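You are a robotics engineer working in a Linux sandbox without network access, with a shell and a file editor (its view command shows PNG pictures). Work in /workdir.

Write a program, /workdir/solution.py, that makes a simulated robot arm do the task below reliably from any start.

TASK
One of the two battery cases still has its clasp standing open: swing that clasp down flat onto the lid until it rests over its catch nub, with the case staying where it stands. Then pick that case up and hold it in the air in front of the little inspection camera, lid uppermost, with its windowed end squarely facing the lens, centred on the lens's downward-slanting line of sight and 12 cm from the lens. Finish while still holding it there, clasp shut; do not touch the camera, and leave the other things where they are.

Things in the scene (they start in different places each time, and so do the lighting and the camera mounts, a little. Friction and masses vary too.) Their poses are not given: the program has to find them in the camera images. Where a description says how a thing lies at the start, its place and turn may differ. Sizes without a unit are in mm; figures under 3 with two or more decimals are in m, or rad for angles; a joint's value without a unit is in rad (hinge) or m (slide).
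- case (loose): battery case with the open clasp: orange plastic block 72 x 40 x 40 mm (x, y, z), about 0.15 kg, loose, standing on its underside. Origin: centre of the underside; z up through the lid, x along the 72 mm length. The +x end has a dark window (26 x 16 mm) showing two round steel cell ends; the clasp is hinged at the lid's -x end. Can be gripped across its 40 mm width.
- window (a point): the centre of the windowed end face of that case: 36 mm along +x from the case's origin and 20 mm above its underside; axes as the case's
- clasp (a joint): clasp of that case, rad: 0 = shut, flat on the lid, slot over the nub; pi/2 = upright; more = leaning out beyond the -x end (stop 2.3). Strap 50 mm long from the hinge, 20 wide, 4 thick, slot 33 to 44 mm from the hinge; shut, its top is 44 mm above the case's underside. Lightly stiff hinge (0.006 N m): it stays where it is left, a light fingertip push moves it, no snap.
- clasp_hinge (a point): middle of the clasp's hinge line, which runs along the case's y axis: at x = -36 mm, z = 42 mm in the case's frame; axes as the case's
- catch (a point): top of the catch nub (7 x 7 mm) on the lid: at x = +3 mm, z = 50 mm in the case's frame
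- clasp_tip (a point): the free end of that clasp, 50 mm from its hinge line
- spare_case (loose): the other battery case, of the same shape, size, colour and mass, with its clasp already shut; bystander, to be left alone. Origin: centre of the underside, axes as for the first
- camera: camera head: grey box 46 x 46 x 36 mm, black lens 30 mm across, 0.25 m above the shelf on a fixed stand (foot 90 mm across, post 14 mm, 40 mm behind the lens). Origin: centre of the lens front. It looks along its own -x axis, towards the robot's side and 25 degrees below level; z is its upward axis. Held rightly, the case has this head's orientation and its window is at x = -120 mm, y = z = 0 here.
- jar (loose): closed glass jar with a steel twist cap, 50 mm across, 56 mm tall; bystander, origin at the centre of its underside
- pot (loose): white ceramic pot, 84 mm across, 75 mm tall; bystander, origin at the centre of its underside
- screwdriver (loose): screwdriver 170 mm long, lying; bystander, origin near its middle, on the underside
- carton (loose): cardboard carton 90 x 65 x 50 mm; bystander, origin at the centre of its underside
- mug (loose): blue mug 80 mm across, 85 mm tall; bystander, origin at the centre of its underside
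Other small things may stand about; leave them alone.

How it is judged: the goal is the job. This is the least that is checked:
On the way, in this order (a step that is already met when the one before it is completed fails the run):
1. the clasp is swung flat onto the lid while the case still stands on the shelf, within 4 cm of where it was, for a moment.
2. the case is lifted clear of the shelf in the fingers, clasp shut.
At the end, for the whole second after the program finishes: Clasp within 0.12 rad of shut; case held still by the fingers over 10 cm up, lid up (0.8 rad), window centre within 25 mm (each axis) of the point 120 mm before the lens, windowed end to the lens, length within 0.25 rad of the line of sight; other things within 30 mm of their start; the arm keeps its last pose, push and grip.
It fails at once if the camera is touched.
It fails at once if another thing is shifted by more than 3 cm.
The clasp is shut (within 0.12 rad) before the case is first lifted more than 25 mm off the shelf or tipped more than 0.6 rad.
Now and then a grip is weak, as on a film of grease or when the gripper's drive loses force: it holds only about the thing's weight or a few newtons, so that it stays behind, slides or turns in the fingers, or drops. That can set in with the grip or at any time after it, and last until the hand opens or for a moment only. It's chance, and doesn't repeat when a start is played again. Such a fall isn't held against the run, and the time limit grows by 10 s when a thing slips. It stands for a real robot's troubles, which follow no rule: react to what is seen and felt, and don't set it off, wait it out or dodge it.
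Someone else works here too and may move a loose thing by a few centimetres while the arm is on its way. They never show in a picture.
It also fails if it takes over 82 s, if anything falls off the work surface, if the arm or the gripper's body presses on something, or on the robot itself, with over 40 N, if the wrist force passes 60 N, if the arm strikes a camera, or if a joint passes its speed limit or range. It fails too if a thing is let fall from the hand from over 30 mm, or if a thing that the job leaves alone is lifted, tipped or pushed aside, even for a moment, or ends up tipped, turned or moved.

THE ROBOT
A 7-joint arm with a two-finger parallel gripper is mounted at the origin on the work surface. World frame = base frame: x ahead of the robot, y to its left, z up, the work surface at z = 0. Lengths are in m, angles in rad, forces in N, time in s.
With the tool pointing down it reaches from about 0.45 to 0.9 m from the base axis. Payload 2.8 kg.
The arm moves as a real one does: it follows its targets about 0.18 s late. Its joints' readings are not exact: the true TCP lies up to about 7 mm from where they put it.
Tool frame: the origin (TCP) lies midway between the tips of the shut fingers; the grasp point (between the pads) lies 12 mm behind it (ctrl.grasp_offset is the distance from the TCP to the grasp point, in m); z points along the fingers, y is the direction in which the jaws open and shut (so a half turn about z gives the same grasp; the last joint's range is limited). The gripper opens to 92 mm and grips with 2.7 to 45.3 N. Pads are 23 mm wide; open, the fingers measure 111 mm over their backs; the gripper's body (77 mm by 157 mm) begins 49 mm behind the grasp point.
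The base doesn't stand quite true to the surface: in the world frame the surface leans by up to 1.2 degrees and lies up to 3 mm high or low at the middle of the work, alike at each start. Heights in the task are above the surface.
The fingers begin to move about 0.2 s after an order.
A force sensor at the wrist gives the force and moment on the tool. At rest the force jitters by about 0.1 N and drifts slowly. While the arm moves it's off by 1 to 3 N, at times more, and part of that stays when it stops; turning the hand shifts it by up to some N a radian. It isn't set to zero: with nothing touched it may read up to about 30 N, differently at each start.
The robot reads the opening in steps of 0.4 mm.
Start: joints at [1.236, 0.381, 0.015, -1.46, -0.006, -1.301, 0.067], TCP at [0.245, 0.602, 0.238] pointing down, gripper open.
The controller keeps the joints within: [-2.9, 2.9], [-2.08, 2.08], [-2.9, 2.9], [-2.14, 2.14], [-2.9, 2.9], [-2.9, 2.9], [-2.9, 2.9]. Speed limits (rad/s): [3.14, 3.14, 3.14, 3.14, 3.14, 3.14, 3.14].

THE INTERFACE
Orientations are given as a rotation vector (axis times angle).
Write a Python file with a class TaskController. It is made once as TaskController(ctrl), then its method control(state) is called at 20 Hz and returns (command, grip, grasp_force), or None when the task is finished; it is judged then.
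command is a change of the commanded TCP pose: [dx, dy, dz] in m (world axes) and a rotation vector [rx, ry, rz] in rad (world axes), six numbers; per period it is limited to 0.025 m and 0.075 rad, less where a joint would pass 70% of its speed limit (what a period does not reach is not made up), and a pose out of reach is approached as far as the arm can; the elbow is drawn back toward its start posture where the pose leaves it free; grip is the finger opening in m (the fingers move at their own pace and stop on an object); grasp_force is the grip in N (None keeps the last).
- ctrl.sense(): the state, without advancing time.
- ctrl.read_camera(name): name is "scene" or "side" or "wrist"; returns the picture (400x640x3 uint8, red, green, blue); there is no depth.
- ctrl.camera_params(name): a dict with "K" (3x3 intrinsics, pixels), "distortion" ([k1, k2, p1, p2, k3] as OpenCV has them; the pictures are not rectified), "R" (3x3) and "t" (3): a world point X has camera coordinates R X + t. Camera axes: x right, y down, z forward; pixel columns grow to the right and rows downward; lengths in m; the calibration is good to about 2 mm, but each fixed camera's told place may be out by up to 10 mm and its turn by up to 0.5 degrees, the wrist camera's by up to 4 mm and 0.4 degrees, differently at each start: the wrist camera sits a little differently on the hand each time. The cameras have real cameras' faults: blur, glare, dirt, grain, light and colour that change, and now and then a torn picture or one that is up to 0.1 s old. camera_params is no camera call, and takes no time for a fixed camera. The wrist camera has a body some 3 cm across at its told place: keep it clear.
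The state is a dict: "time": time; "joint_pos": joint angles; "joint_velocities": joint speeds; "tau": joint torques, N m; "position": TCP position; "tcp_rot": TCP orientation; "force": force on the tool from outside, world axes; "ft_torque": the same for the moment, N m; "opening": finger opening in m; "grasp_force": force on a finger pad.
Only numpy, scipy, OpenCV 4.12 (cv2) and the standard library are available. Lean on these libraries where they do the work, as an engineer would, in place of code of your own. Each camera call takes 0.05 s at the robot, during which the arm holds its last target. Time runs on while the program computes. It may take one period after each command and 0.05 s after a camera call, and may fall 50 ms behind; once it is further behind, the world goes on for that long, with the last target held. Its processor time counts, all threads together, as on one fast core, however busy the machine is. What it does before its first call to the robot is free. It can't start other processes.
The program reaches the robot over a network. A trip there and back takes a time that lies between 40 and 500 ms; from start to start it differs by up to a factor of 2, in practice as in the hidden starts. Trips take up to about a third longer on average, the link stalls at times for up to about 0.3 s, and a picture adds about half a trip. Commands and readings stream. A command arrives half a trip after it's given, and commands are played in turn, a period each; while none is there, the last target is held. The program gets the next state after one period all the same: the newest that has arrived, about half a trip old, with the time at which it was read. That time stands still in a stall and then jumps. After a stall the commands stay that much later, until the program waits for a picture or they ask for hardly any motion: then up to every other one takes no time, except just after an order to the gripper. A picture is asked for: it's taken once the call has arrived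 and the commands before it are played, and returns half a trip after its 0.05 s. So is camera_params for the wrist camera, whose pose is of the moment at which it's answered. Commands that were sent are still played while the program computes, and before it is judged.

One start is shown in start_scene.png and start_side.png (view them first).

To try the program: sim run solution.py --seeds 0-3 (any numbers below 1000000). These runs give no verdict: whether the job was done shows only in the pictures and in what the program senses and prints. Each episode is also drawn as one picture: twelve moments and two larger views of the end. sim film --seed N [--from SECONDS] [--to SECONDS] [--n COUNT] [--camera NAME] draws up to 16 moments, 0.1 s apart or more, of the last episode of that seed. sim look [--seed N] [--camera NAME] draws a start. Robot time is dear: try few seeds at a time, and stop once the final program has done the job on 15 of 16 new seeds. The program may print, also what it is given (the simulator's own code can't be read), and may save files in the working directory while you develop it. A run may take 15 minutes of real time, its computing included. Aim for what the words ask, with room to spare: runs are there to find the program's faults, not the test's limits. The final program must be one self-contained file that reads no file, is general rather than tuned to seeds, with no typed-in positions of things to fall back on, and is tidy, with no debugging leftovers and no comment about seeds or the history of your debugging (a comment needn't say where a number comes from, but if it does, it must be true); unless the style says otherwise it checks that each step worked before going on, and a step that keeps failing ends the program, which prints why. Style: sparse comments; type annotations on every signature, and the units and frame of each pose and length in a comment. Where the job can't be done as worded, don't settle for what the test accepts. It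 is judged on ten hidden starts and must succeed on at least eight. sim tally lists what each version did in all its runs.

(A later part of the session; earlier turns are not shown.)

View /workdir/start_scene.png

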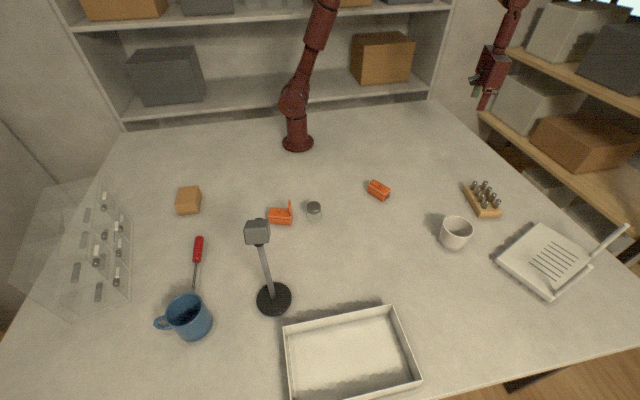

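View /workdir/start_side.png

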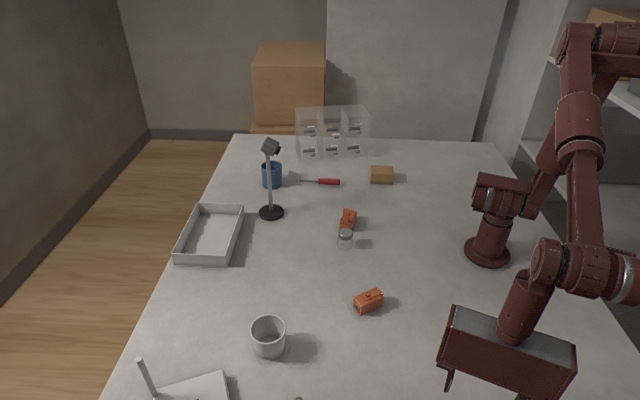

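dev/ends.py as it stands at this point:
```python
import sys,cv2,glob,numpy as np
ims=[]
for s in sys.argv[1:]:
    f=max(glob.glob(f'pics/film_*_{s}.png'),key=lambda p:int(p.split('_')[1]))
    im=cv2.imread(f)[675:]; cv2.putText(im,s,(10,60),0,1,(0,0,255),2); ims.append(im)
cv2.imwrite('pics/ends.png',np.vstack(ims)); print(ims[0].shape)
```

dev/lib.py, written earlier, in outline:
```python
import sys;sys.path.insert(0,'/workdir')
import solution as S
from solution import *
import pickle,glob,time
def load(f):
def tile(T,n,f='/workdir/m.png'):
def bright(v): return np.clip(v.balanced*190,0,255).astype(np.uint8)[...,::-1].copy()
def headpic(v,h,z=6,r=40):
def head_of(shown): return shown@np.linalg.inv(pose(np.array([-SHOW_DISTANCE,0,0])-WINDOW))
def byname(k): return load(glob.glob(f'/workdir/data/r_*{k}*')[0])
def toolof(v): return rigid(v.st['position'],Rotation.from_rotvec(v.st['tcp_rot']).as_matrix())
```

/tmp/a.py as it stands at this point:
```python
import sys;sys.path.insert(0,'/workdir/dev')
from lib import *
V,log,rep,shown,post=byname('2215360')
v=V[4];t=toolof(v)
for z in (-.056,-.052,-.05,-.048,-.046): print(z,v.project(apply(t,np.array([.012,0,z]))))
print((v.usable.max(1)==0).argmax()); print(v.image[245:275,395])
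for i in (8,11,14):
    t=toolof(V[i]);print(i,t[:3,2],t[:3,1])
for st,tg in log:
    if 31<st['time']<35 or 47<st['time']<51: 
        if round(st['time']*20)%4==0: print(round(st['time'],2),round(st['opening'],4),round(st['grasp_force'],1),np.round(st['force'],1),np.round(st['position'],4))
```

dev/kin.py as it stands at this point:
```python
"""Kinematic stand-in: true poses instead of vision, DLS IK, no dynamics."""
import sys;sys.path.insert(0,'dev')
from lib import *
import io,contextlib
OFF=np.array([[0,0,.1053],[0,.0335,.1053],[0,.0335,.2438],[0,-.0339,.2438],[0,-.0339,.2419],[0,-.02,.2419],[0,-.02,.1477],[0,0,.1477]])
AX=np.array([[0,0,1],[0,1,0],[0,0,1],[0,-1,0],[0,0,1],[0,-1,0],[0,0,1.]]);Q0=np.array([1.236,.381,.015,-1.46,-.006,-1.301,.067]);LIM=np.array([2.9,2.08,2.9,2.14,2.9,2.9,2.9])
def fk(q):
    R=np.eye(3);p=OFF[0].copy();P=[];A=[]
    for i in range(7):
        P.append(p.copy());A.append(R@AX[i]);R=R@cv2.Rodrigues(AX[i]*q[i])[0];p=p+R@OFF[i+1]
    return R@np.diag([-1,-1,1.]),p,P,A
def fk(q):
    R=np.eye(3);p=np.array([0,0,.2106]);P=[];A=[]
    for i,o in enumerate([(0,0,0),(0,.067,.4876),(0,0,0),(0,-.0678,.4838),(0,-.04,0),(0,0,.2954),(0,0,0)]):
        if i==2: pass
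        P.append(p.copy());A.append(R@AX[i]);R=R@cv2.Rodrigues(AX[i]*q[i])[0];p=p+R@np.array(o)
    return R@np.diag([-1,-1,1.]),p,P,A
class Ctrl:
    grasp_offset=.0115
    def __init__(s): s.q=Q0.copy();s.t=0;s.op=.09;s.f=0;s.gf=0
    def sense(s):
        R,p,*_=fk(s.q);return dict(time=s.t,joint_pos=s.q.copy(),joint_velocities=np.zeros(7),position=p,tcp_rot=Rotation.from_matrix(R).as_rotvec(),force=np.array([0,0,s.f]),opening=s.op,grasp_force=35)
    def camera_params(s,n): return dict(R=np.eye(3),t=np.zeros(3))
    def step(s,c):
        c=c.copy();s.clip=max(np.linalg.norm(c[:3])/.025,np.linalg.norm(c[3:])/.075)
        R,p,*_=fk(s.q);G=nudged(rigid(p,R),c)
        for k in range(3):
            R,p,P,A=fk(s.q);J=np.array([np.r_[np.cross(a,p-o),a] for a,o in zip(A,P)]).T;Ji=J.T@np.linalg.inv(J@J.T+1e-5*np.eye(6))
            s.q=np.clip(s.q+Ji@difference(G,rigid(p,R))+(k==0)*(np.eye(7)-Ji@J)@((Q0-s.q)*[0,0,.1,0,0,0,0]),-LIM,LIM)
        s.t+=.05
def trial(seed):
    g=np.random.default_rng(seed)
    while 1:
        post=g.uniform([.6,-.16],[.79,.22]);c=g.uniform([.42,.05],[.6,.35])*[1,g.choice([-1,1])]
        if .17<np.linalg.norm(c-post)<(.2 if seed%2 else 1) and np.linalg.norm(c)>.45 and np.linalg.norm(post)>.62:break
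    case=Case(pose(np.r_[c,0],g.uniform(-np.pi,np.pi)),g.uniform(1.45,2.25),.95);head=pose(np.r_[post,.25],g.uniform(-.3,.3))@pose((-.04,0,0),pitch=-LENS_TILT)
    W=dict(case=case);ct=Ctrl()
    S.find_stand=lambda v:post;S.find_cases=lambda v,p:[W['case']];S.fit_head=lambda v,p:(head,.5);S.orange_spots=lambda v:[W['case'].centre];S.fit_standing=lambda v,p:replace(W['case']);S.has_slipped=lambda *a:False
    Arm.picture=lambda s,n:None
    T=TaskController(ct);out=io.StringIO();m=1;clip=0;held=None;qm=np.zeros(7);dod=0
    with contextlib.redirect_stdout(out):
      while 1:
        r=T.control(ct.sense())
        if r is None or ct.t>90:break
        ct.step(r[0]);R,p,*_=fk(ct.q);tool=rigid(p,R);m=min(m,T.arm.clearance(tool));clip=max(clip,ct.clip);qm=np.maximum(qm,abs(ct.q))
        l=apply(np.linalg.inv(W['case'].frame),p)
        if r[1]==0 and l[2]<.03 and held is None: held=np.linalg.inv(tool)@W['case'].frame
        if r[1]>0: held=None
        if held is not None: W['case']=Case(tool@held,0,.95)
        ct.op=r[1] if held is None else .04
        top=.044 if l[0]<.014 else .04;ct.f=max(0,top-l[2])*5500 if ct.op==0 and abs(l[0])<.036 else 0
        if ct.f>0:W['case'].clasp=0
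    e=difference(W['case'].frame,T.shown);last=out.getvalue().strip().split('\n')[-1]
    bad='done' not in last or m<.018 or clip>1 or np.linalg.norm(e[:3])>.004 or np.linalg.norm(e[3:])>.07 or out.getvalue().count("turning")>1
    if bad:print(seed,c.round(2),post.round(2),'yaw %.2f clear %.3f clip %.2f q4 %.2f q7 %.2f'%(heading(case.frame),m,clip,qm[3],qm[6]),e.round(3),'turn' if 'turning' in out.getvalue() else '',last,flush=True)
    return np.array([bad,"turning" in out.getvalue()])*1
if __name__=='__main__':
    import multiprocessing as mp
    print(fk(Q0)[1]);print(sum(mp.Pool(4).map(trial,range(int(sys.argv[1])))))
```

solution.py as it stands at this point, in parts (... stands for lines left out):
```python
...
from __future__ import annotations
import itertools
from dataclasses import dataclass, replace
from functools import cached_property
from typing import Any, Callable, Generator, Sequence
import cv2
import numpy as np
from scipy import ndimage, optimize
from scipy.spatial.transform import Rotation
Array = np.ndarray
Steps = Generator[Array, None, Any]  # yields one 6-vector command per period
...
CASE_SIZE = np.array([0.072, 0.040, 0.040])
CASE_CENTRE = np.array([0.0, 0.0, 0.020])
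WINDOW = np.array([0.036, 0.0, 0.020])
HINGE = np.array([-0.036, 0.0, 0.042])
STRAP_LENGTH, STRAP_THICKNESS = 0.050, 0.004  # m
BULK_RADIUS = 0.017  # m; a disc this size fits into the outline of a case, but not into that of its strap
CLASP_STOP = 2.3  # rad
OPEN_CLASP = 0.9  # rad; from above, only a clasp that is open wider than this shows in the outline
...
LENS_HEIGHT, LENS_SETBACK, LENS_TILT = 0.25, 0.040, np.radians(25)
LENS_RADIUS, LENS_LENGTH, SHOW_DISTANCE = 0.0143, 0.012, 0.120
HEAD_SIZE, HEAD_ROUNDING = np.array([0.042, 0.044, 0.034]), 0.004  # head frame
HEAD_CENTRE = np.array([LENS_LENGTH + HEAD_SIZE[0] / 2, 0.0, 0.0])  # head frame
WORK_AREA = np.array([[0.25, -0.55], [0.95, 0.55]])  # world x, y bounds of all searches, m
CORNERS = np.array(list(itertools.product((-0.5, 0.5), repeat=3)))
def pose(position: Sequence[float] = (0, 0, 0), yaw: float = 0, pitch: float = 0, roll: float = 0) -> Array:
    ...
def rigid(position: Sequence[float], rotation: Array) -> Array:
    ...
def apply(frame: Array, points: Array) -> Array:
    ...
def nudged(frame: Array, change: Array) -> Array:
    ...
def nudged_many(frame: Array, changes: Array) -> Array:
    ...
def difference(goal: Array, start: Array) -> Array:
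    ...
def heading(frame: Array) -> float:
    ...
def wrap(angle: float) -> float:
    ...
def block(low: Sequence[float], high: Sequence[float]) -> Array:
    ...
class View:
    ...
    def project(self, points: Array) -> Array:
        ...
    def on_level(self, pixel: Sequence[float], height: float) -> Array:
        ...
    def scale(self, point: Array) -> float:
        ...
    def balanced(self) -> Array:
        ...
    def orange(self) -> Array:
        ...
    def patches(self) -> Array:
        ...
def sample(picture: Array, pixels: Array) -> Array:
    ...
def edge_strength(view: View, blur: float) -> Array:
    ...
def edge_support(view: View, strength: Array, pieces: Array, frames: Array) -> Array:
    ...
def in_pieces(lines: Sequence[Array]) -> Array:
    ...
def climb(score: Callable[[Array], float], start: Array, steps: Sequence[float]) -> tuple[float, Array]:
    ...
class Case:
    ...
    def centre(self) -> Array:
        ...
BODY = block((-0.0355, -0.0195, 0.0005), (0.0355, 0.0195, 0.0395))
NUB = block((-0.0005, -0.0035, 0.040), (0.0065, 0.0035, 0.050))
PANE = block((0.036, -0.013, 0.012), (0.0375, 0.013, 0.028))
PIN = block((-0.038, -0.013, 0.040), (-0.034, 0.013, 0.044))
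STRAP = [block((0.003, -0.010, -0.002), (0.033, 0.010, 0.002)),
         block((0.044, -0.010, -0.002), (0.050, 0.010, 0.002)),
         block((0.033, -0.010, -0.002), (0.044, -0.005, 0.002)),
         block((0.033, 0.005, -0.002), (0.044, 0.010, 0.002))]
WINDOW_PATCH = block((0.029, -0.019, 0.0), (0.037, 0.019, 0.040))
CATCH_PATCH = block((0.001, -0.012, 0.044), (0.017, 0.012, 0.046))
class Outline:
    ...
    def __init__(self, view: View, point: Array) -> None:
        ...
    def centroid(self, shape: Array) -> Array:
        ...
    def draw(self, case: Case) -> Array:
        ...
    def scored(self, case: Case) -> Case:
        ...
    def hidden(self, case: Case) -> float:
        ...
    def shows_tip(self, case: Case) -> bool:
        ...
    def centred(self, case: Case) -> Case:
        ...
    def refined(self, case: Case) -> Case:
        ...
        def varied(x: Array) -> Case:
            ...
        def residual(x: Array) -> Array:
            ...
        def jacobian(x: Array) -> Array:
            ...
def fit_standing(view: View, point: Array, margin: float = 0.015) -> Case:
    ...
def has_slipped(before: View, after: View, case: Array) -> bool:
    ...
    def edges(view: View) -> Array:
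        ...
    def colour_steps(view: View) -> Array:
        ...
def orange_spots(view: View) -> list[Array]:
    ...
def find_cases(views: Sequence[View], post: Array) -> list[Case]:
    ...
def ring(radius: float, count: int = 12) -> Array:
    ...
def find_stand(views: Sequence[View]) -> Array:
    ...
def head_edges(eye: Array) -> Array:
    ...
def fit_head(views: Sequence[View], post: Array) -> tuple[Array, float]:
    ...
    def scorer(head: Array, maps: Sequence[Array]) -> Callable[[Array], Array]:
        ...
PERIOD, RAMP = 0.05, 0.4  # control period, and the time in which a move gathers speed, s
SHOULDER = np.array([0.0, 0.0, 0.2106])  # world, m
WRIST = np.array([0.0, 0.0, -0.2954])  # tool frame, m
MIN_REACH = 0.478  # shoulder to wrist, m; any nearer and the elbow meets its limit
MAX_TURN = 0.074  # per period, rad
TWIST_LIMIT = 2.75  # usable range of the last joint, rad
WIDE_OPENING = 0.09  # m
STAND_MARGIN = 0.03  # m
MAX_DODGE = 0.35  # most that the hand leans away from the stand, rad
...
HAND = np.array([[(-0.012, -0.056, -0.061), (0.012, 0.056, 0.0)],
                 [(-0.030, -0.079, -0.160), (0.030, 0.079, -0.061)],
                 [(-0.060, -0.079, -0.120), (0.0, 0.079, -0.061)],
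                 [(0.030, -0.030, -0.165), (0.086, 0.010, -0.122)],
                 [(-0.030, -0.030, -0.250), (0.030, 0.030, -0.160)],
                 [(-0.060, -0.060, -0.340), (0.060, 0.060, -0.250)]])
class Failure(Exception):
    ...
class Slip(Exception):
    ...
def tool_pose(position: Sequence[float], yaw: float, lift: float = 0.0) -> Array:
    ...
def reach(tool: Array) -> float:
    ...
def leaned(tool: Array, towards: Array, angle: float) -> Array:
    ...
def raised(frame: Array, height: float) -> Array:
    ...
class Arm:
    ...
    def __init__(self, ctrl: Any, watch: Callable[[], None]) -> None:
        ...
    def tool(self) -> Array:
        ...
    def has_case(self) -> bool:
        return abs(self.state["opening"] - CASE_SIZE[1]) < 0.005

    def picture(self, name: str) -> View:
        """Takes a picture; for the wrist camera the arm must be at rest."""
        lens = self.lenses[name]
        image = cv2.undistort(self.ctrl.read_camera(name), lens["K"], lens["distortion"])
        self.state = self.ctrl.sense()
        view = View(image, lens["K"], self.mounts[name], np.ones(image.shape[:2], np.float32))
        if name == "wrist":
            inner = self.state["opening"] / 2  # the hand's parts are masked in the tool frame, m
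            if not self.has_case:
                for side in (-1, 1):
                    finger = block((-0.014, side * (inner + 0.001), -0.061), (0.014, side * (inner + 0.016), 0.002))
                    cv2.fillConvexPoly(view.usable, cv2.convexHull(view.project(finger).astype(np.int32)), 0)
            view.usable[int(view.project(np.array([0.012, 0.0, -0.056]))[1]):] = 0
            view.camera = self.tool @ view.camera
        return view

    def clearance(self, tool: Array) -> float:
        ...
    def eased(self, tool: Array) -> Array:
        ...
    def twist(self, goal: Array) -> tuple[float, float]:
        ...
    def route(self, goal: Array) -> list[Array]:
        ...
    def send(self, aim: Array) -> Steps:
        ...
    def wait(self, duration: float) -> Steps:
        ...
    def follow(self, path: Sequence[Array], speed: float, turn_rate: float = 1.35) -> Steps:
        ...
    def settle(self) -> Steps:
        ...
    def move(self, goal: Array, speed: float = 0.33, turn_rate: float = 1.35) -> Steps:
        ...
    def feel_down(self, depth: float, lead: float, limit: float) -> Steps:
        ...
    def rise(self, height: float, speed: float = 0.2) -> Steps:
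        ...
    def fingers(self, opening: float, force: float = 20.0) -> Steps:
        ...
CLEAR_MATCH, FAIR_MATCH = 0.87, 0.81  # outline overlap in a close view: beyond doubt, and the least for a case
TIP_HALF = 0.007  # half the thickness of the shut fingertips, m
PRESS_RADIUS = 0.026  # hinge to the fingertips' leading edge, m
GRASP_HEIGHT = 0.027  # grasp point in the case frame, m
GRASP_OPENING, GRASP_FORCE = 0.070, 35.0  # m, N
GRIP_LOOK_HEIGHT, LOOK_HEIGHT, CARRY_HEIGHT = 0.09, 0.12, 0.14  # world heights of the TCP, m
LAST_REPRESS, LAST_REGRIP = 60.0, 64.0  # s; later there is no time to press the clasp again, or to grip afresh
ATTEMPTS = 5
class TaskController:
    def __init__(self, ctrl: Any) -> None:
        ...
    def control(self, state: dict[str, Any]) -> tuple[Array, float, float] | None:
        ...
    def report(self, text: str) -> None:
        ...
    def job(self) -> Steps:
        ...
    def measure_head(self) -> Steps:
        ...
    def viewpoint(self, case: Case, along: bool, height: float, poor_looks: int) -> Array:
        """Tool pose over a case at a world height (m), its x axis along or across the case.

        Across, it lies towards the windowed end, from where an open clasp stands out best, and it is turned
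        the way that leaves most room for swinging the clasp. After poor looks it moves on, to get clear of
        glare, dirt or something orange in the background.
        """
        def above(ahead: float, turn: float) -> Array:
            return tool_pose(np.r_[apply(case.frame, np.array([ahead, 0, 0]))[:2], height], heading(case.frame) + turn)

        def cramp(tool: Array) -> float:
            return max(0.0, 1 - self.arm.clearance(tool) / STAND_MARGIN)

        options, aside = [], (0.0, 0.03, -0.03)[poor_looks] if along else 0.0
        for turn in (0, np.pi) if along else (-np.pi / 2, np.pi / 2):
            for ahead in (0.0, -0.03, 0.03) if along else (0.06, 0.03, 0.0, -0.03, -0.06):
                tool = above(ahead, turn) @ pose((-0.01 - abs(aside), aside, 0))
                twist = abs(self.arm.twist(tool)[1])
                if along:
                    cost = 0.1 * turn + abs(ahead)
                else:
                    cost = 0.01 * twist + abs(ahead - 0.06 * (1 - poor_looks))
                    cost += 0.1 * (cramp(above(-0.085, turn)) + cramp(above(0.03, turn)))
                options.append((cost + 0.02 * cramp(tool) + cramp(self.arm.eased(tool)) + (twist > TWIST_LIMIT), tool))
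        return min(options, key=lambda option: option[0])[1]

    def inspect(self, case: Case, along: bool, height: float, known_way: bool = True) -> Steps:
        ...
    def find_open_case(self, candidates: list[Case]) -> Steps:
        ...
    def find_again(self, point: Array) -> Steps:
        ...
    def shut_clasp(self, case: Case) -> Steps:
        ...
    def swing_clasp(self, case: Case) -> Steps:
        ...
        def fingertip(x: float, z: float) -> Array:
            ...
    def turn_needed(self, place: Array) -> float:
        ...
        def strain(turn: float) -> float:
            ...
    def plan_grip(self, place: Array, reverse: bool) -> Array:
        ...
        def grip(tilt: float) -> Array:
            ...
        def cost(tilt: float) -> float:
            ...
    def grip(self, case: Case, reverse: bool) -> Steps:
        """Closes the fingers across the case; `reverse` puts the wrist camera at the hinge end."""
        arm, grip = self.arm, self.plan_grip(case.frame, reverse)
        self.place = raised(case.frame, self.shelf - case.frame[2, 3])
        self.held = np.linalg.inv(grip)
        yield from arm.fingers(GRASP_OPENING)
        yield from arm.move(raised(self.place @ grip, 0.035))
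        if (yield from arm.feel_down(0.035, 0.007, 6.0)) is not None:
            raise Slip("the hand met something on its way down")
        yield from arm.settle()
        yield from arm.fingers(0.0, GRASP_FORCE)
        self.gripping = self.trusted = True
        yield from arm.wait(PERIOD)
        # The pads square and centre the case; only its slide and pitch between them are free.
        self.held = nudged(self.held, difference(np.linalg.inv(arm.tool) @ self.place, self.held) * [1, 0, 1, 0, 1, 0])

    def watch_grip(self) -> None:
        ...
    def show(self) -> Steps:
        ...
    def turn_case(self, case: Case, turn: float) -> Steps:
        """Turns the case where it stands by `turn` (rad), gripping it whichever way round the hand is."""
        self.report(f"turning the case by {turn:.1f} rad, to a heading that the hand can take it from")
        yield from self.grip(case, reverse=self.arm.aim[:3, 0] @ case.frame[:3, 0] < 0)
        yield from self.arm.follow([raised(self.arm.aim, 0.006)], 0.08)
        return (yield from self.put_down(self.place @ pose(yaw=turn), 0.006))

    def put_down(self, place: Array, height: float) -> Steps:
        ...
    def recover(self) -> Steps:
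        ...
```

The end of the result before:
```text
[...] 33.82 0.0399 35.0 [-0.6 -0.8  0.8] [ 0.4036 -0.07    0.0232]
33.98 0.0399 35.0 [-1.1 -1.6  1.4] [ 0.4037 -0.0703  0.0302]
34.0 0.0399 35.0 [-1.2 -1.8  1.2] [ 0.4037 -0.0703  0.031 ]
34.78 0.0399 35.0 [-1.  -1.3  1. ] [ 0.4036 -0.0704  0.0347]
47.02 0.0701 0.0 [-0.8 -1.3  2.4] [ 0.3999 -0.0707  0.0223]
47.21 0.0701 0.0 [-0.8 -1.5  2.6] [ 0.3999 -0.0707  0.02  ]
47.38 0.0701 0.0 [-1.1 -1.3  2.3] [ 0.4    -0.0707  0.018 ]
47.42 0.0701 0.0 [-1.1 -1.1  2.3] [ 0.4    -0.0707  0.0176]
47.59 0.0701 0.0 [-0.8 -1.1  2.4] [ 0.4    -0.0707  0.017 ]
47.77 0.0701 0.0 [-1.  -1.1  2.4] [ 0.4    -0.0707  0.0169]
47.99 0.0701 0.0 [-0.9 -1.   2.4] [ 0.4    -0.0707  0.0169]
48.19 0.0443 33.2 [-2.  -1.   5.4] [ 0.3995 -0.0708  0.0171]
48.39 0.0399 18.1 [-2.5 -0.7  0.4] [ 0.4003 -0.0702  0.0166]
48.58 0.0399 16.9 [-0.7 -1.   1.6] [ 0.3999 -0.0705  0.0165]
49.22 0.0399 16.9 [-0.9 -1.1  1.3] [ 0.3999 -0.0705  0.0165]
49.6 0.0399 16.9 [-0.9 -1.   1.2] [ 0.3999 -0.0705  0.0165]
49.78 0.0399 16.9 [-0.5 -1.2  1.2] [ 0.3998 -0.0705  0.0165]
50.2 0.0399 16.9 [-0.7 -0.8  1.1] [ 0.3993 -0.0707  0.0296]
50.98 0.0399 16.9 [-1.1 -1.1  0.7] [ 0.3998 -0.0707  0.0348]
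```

```bash
cd /workdir && python - <<'E'
s=open('solution.py').read()
def rep(a,b):
    global s
    assert s.count(a)==1,(s.count(a),a); s=s.replace(a,b)
rep('''        return abs(self.state["opening"] - CASE_SIZE[1]) < 0.005
''','''        return -0.005 < self.state["opening"] - CASE_SIZE[1] < 0.009

    @property
    def askew(self) -> bool:
        """Whether the pads pinch the case by its edges instead of lying flat on it."""
        return self.state["opening"] - CASE_SIZE[1] > 0.0018
''')
rep('''            view.usable[int(view.project(np.array([0.012, 0.0, -0.056]))[1]):] = 0
''','''            top = -0.046 if inner < 0.005 else -0.056  # shut fingers bring their carriers into view
            view.usable[int(view.project(np.array([0.012, 0.0, top]))[1]):] = 0
''')
rep('''        # The pads square and centre the case; only its slide and pitch between them are free.
        self.held = nudged(self.held, difference(np.linalg.inv(arm.tool) @ self.place, self.held) * [1, 0, 1, 0, 1, 0])
''','''        offset = difference(np.linalg.inv(arm.tool) @ self.place, self.held)  # from the planned grip; tool frame
        if arm.askew:  # under a leaning hand; off the shelf, the case may swing square
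            yield from arm.rise(arm.aim[2, 3] + 0.006, 0.08)
        # Pads that lie flat square and centre the case; only its slide and pitch between them are free.
        self.held = nudged(self.held, offset * [1, arm.askew, 1, arm.askew, 1, 0])
''')
rep('''        options, aside = [], (0.0, 0.03, -0.03)[poor_looks] if along else 0.0
''','''        options, aside = [], (0.0, 0.03, -0.03)[poor_looks] if along else 0.0
        back = 0.035 if poor_looks else 0.01
''')
rep("pose((-0.01 - abs(aside), aside, 0))","pose((-back, aside, 0))")
rep('''        yield from self.arm.follow([raised(self.arm.aim, 0.006)], 0.08)
        return (yield from self.put_down(self.place @ pose(yaw=turn), 0.006))''','''        yield from self.arm.follow([raised(self.arm.aim, 0.006)], 0.08)
        return (yield from self.put_down(self.place @ pose(yaw=turn), 0.012))''')
open('solution.py','w').write(s)
E
sed -n '/def turn_case/,/def recover/p' solution.py
```

```text
    def turn_case(self, case: Case, turn: float) -> Steps:
        """Turns the case where it stands by `turn` (rad), gripping it whichever way round the hand is."""
        self.report(f"turning the case by {turn:.1f} rad, to a heading that the hand can take it from")
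        yield from self.grip(case, reverse=self.arm.aim[:3, 0] @ case.frame[:3, 0] < 0)
        yield from self.arm.follow([raised(self.arm.aim, 0.006)], 0.08)
        return (yield from self.put_down(self.place @ pose(yaw=turn), 0.012))

    def put_down(self, place: Array, height: float) -> Steps:
        """Stands the held case at a pose, feeling for the surface from `height` (m) above it, and lets go."""
        arm = self.arm
        goal = place @ np.linalg.inv(self.held)
        if np.linalg.norm((arm.aim - goal)[:2, 3]) > 0.03:
            yield from arm.move(raised(goal, CARRY_HEIGHT - goal[2, 3]), 0.25, 1.0)
        height = np.clip(arm.aim[2, 3] - goal[2, 3], 0.0, height)
        yield from arm.move(raised(goal, height), 0.15, 1.0)
        yield from arm.feel_down(height + 0.003, 0.005, 4.0)
        yield from arm.follow([raised(arm.aim, max(0.0, arm.tool[2, 3] - arm.aim[2, 3]))], 0.1)
        self.gripping = self.trusted = False
        yield from arm.fingers(GRASP_OPENING)
        yield from arm.rise(GRIP_LOOK_HEIGHT)
        return Case(place, 0.0)

    def recover(self) -> Steps:
```

```bash
cd /workdir && sed -i 's/yield from self.arm.follow(\[raised(self.arm.aim, 0.006)\], 0.08)/yield from self.arm.follow([raised(self.arm.aim, 0.012)], 0.08)/' solution.py && export OMP_NUM_THREADS=1 OPENBLAS_NUM_THREADS=1; (timeout 1500 python dev/kin.py 60 2>&1 | tail -8); awk 'length>120' solution.py; cat solution.py dev/trace.py > traced.py; sim run traced.py --seeds 24; python dev/ends.py 24 119 136
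```

View /workdir/pics/ends.png

```text
    print(fk(Q0)[1]);print(sum(mp.Pool(4).map(trial,range(int(sys.argv[1])))))
                               ~~~~~~~~~~~~~~^^^^^^^^^^^^^^^^^^^^^^^^^^^^^^^
    return self._map_async(func, iterable, mapstar, chunksize).get()
           ~~~~~~~~~~~~~~~~~~~~~~~~~~~~~~~~~~~~~~~~~~~~~~~~~~~~~~~^^
    raise self._value
TypeError: trial.<locals>.<lambda>() got an unexpected keyword argument 'margin'
seed 24: ran (42.38 s, 1.2 s of it while the program computed)
  peaks (forces smoothed over 0.04 s; joint_speed as a share of its limit): {'wrist_N': 11.72, 'joint_speed': 0.43}; upsets: ['case was moved 35 mm at 7.5 s']
  printed:
      6.8 s  lens at [0.613 0.062 0.25 ], yaw 0.01, edge support 0.48
    /workdir/data/r_2217567_526.pkl
      9.1 s  case at [ 0.412 -0.066  0.014], yaw 1.42, clasp 2.30, match 0.75
     10.8 s  case at [ 0.409 -0.069 -0.   ], yaw 1.65, clasp 2.30, match 0.90
     21.3 s  strap stands 3.4 mm above the lid: shut
     25.2 s  case at [ 0.403 -0.068  0.002], yaw 1.66, clasp 0.00, match 0.94
     40.0 s  by the arm's readings the window is 2 mm and 0.05 rad from its place
     40.0 s  done: the case is held in front of the lens, clasp shut
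seed 24 drawn, picture: /workdir/pics/film_39_24.png
1 run
(450, 1200, 3)
```

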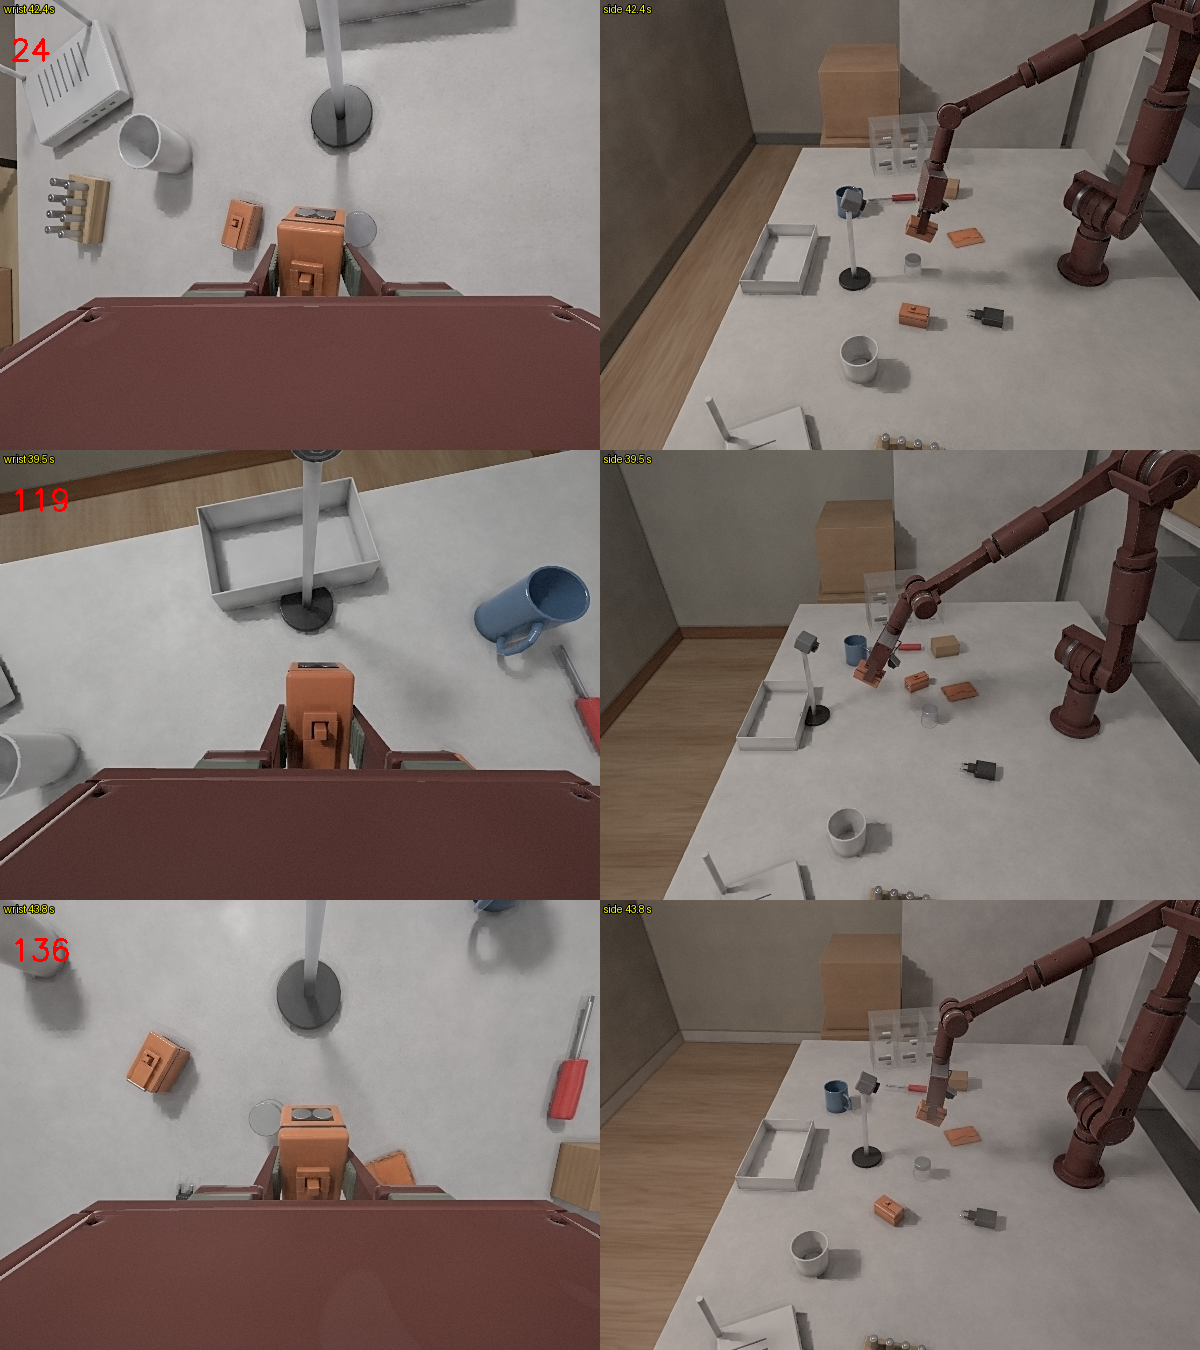

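```bash
cd /workdir && grep -n "fit_standing" dev/kin.py; sed -i -E 's/(fit_standing *= *lambda [a-z_]+, *[a-z_]+)/\1,margin=0/' dev/kin.py; export OMP_NUM_THREADS=1 OPENBLAS_NUM_THREADS=1; timeout 1500 python dev/kin.py 60 2>&1 | tail -8
```

```text
38:    S.find_stand=lambda v:post;S.find_cases=lambda v,p:[W['case']];S.fit_head=lambda v,p:(head,.5);S.orange_spots=lambda v:[W['case'].centre];S.fit_standing=lambda v,p:replace(W['case']);S.has_slipped=lambda *a:False
[0.245  0.6019 0.2383]
5 [0.45 0.17] [0.64 0.15] yaw -2.68 clear 0.030 clip 0.89 q4 2.14 q7 2.42 [-0.     0.001 -0.003  0.046  0.068  0.029] turn  32.6 s  done: the case is held in front of the lens, clasp shut
34 [ 0.46 -0.25] [0.6  0.17] yaw 1.81 clear 0.077 clip 0.87 q4 2.14 q7 2.20 [-0.002  0.007  0.001  0.009  0.003  0.004]   29.3 s  done: the case is held in front of the lens, clasp shut
[ 2 10]
```

```bash
cd /workdir && sim run solution.py --seeds 28-31 && python dev/ends.py 28 29 30 31
```

View /workdir/pics/ends.png

```text
seed 28: ran (40.87 s, 1.6 s of it while the program computed)
  peaks (forces smoothed over 0.04 s; joint_speed as a share of its limit): {'wrist_N': 9.62, 'joint_speed': 0.41}
  printed:
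      5.9 s  lens at [0.723 0.114 0.247], yaw -0.26, edge support 0.31
     10.3 s  case at [ 0.527 -0.241 -0.001], yaw -2.93, clasp 2.21, match 0.00
     11.7 s  case at [ 0.533 -0.247 -0.001], yaw -2.93, clasp 1.11, match 0.88
     20.1 s  strap stands 4.0 mm above the lid: shut
     24.8 s  case at [ 0.533 -0.247 -0.001], yaw -2.93, clasp 0.00, match 0.00
     26.1 s  case at [ 0.53  -0.247  0.001], yaw -2.92, clasp 0.00, match 0.95
     39.4 s  by the arm's readings the window is 1 mm and 0.00 rad from its place
     39.4 s  done: the case is held in front of the lens, clasp shut
seed 29: ran (40.77 s, 1.58 s of it while the program computed)
  peaks (forces smoothed over 0.04 s; joint_speed as a share of its limit): {'wrist_N': 10.03, 'joint_speed': 0.41}
  printed:
      6.1 s  lens at [ 0.574 -0.024  0.252], yaw -0.11, edge support 0.50
      9.7 s  case at [ 0.421 -0.307  0.002], yaw -2.98, clasp 2.09, match 0.90
     22.0 s  strap stands 4.1 mm above the lid: shut
     25.8 s  case at [ 0.423 -0.309  0.005], yaw -2.99, clasp 0.00, match 0.94
     39.3 s  by the arm's readings the window is 2 mm and 0.03 rad from its place
     39.3 s  done: the case is held in front of the lens, clasp shut
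seed 30: ran (39.18 s, 1.53 s of it while the program computed)
  peaks (forces smoothed over 0.04 s; joint_speed as a share of its limit): {'wrist_N': 10.68, 'joint_speed': 0.41}
  printed:
      6.1 s  lens at [0.596 0.068 0.249], yaw 0.07, edge support 0.51
     10.6 s  case at [ 0.537  0.282 -0.005], yaw -1.69, clasp 1.64, match 0.92
     20.1 s  strap stands 3.4 mm above the lid: shut
     25.0 s  case at [ 0.538  0.284 -0.003], yaw -1.68, clasp 0.00, match 0.94
     37.7 s  by the arm's readings the window is 1 mm and 0.00 rad from its place
     37.7 s  done: the case is held in front of the lens, clasp shut
seed 31: ran (39.48 s, 1.67 s of it while the program computed)
  peaks (forces smoothed over 0.04 s; joint_speed as a share of its limit): {'wrist_N': 12.92, 'joint_speed': 0.58}; upsets: ['case was moved 18 mm at 8.2 s']
  printed:
      6.8 s  lens at [0.614 0.01  0.252], yaw 0.01, edge support 0.58
      9.9 s  case at [ 0.471 -0.222  0.003], yaw -1.00, clasp 1.49, match 0.92
     20.8 s  strap stands 3.3 mm above the lid: shut
     24.8 s  case at [ 0.465 -0.223  0.005], yaw -1.00, clasp 0.00, match 0.93
     38.0 s  by the arm's readings the window is 1 mm and 0.00 rad from its place
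     38.0 s  done: the case is held in front of the lens, clasp shut
seed 28 drawn, picture: /workdir/pics/film_43_28.png
seed 29 drawn, picture: /workdir/pics/film_43_29.png
seed 30 drawn, picture: /workdir/pics/film_43_30.png
seed 31 drawn, picture: /workdir/pics/film_43_31.png
4 run
(450, 1200, 3)
```

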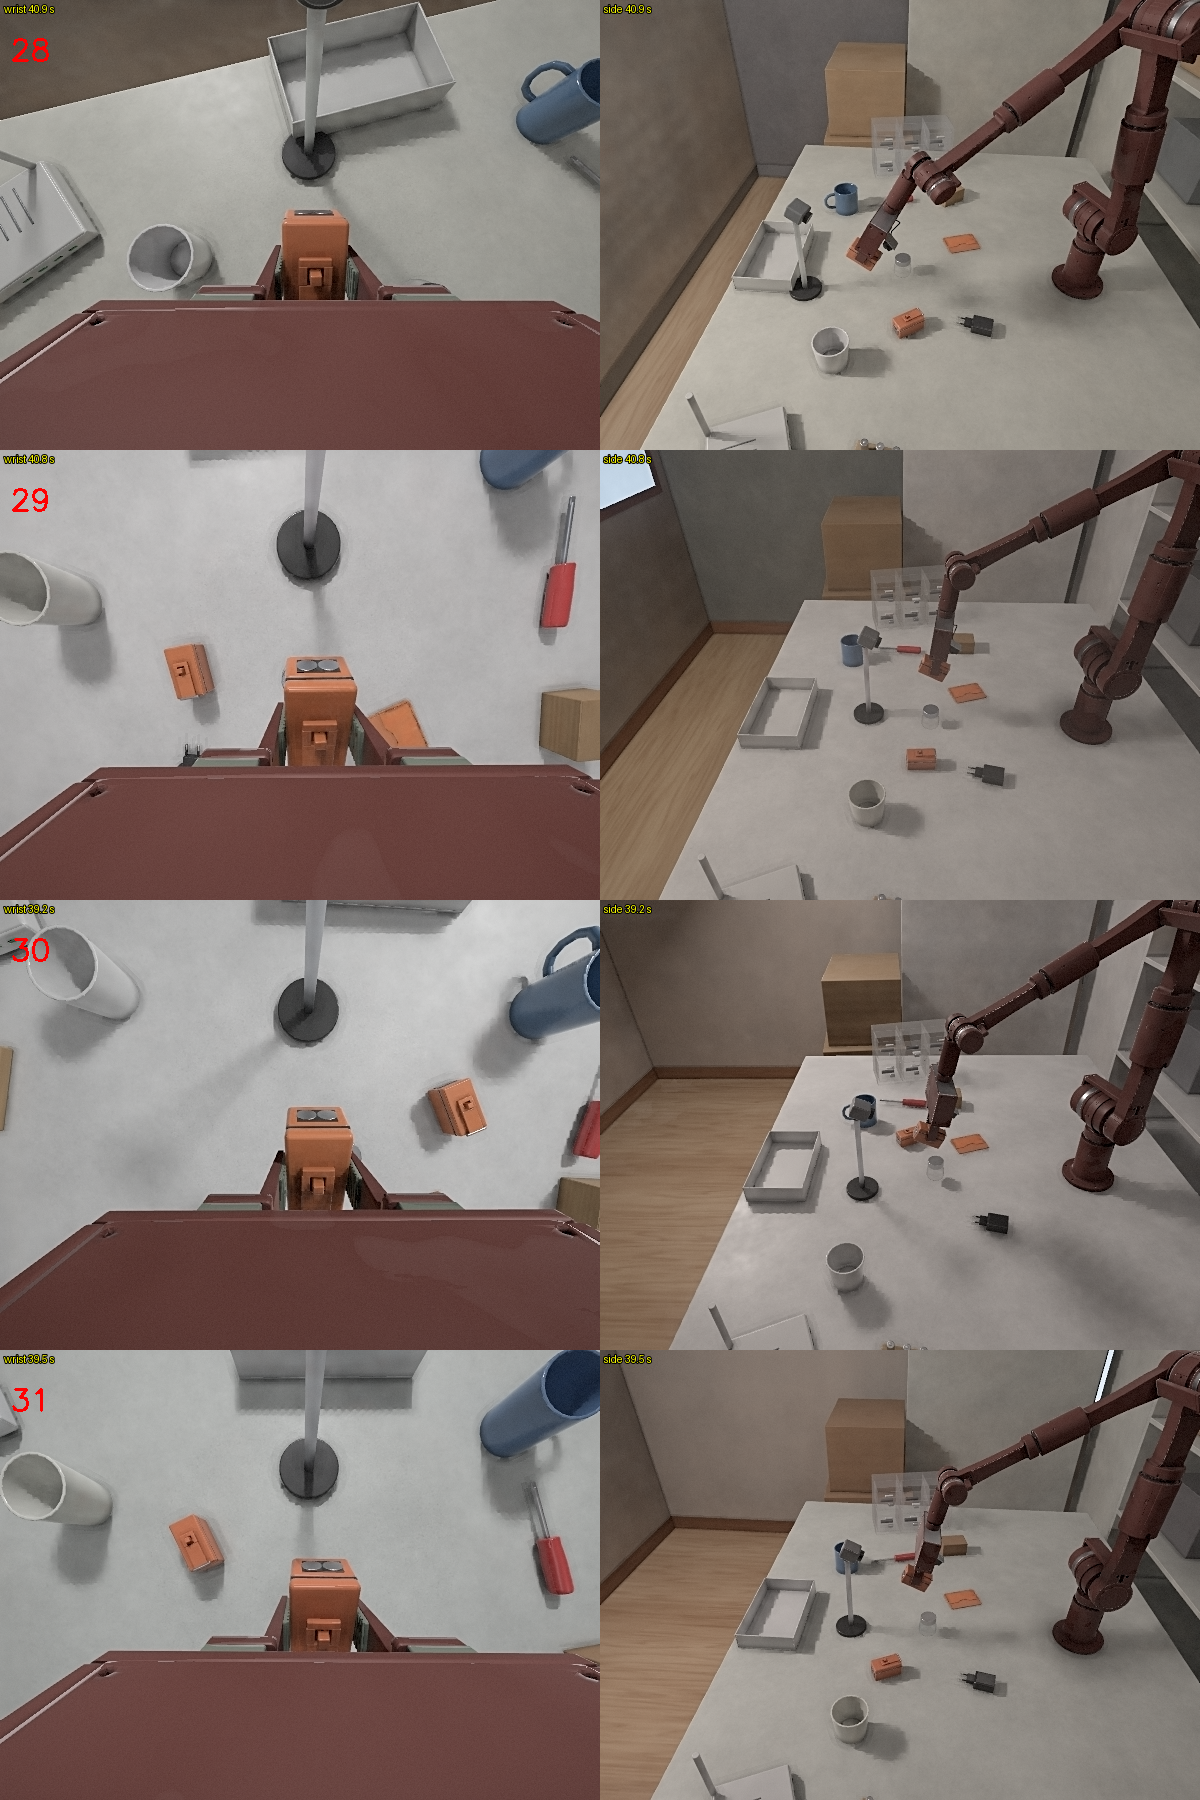

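```bash
cd /workdir && sim film --seed 28 --from 10.0 --to 11.8 --n 4 --camera wrist; sim film --seed 28 --from 24.5 --to 26.0 --n 4 --camera wrist; ls -t pics | head -3
```

```text
picture: /workdir/pics/part_0_28.png
picture: /workdir/pics/part_1_28.png
part_1_28.png
part_0_28.png
ends.png
```

View /workdir/pics/part_0_28.png

View /workdir/pics/part_1_28.png

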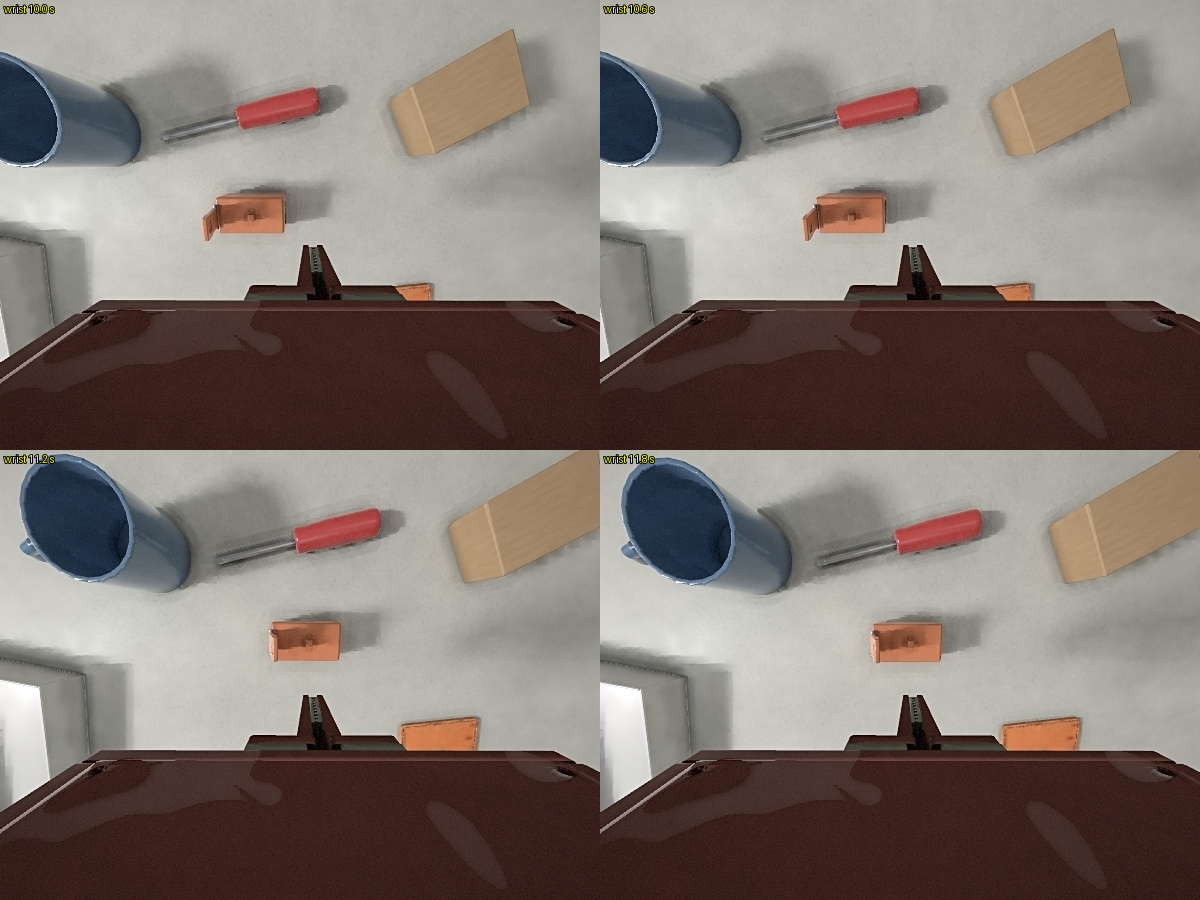

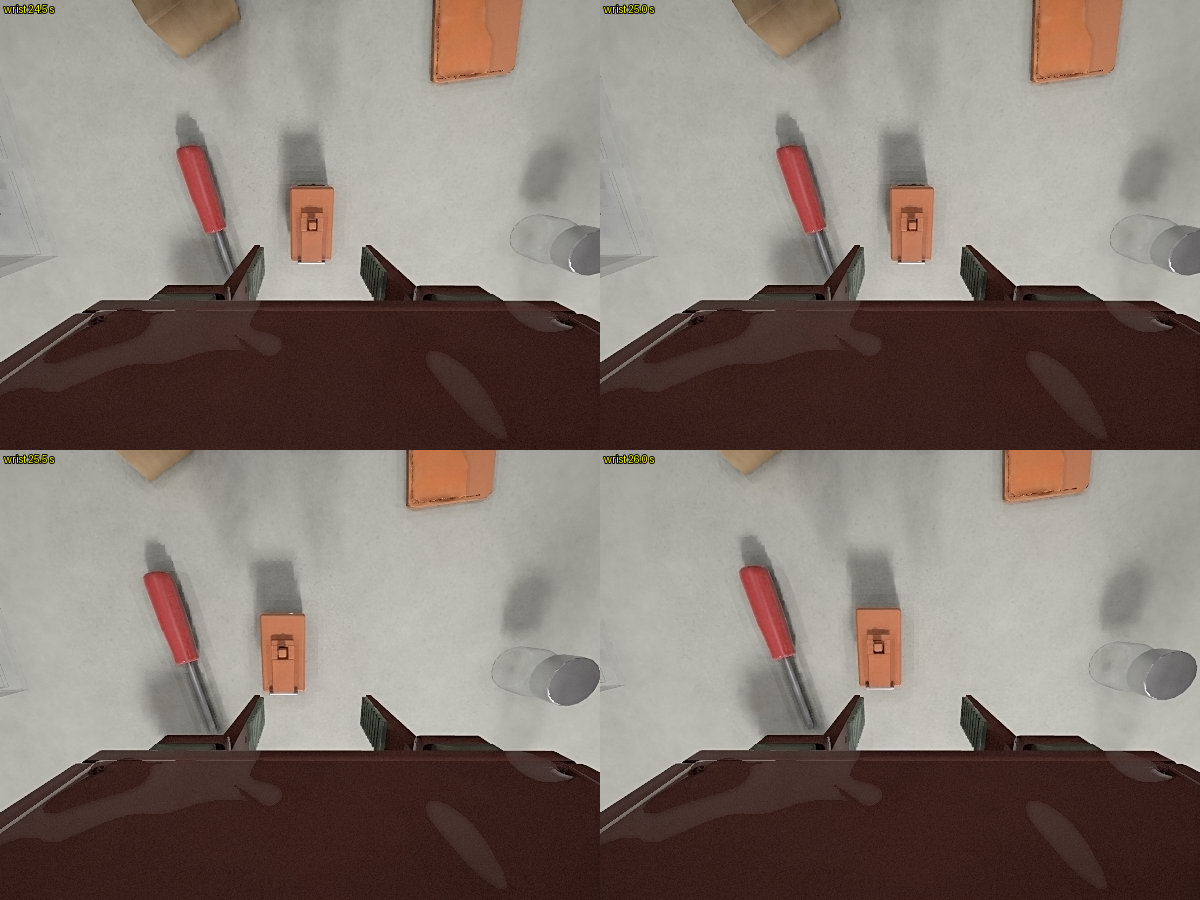

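```bash
cd /workdir && cat solution.py dev/trace.py > traced.py; sim run traced.py --seeds 28; cat > /tmp/a.py <<'E'
import sys;sys.path.insert(0,'/workdir/dev')
from lib import *
V,log,rep,shown,post=load(-1)
T=[]
for i,v in enumerate(V[:10]):
    if v.name!='wrist':continue
    c=v.project(np.array([.533,-.247,.03])).astype(int)
    if 5<c[0]<635 and 5<c[1]<395:
        r,g,b=np.median(v.balanced[c[1]-8:c[1]+8,c[0]-8:c[0]+8].reshape(-1,3),axis=0);print(i,v.st['time'],r,g,b,'hue',(g-b)/(r-b),'sat',(r-b)/r,v.orange[c[1],c[0]])
    im=v.image[...,::-1].copy();im[cv2.morphologyEx((v.orange>.5).astype(np.uint8),cv2.MORPH_GRADIENT,np.ones((2,2)))>0]=(255,0,0);T.append(im)
tile(T[:6],2)
E
python /tmp/a.py
```

View /workdir/m.png

```text
seed 28: ran (45.73 s, 1.26 s of it while the program computed)
  peaks (forces smoothed over 0.04 s; joint_speed as a share of its limit): {'wrist_N': 8.2, 'joint_speed': 0.41}
  printed:
      5.6 s  lens at [0.724 0.113 0.246], yaw -0.27, edge support 0.30
    /workdir/data/r_2219878_625.pkl
      9.5 s  case at [ 0.527 -0.241 -0.001], yaw -2.93, clasp 2.21, match 0.00
     10.9 s  case at [ 0.534 -0.247  0.002], yaw -2.94, clasp 0.00, match 0.86
     12.5 s  case at [ 0.535 -0.247  0.004], yaw -2.92, clasp 0.00, match 0.92
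     13.7 s  case at [ 0.533 -0.247  0.   ], yaw -2.93, clasp 1.37, match 0.92
     15.4 s  case at [ 0.533 -0.247  0.   ], yaw -2.93, clasp 1.37, match 0.00
     16.7 s  case at [ 0.533 -0.247  0.002], yaw -2.92, clasp 1.36, match 0.95
     25.6 s  strap stands 4.0 mm above the lid: shut
     30.2 s  case at [ 0.532 -0.246 -0.004], yaw -2.93, clasp 0.00, match 0.89
     43.6 s  by the arm's readings the window is 1 mm and 0.00 rad from its place
     43.6 s  done: the case is held in front of the lens, clasp shut
seed 28 drawn, picture: /workdir/pics/film_44_28.png
1 run
2 3.7583 0.3963964 0.24107143 0.24074075 hue 0.002124475 sat 0.39267677 0.0
3 5.6 0.4954955 0.34375 0.40366971 hue -0.6525369 sat 0.18532112 0.0
4 9.5333 0.83495146 0.6813725 0.72727275 hue -0.4262702 sat 0.12896404 0.0
5 10.95 0.5882353 0.43333334 0.41880342 hue 0.08575666 sat 0.2880342 1.0
6 12.4583 0.6756757 0.42727274 0.34615386 hue 0.24617149 sat 0.4876923 1.0
7 13.7167 0.7090909 0.43119267 0.33009708 hue 0.26674733 sat 0.5344785 1.0
8 15.3833 0.75961536 0.5192308 0.5555556 hue -0.17801058 sat 0.26863566 0.0
9 16.7 0.6052632 0.33628318 0.2685185 hue 0.20123458 sat 0.5563607 1.0
```

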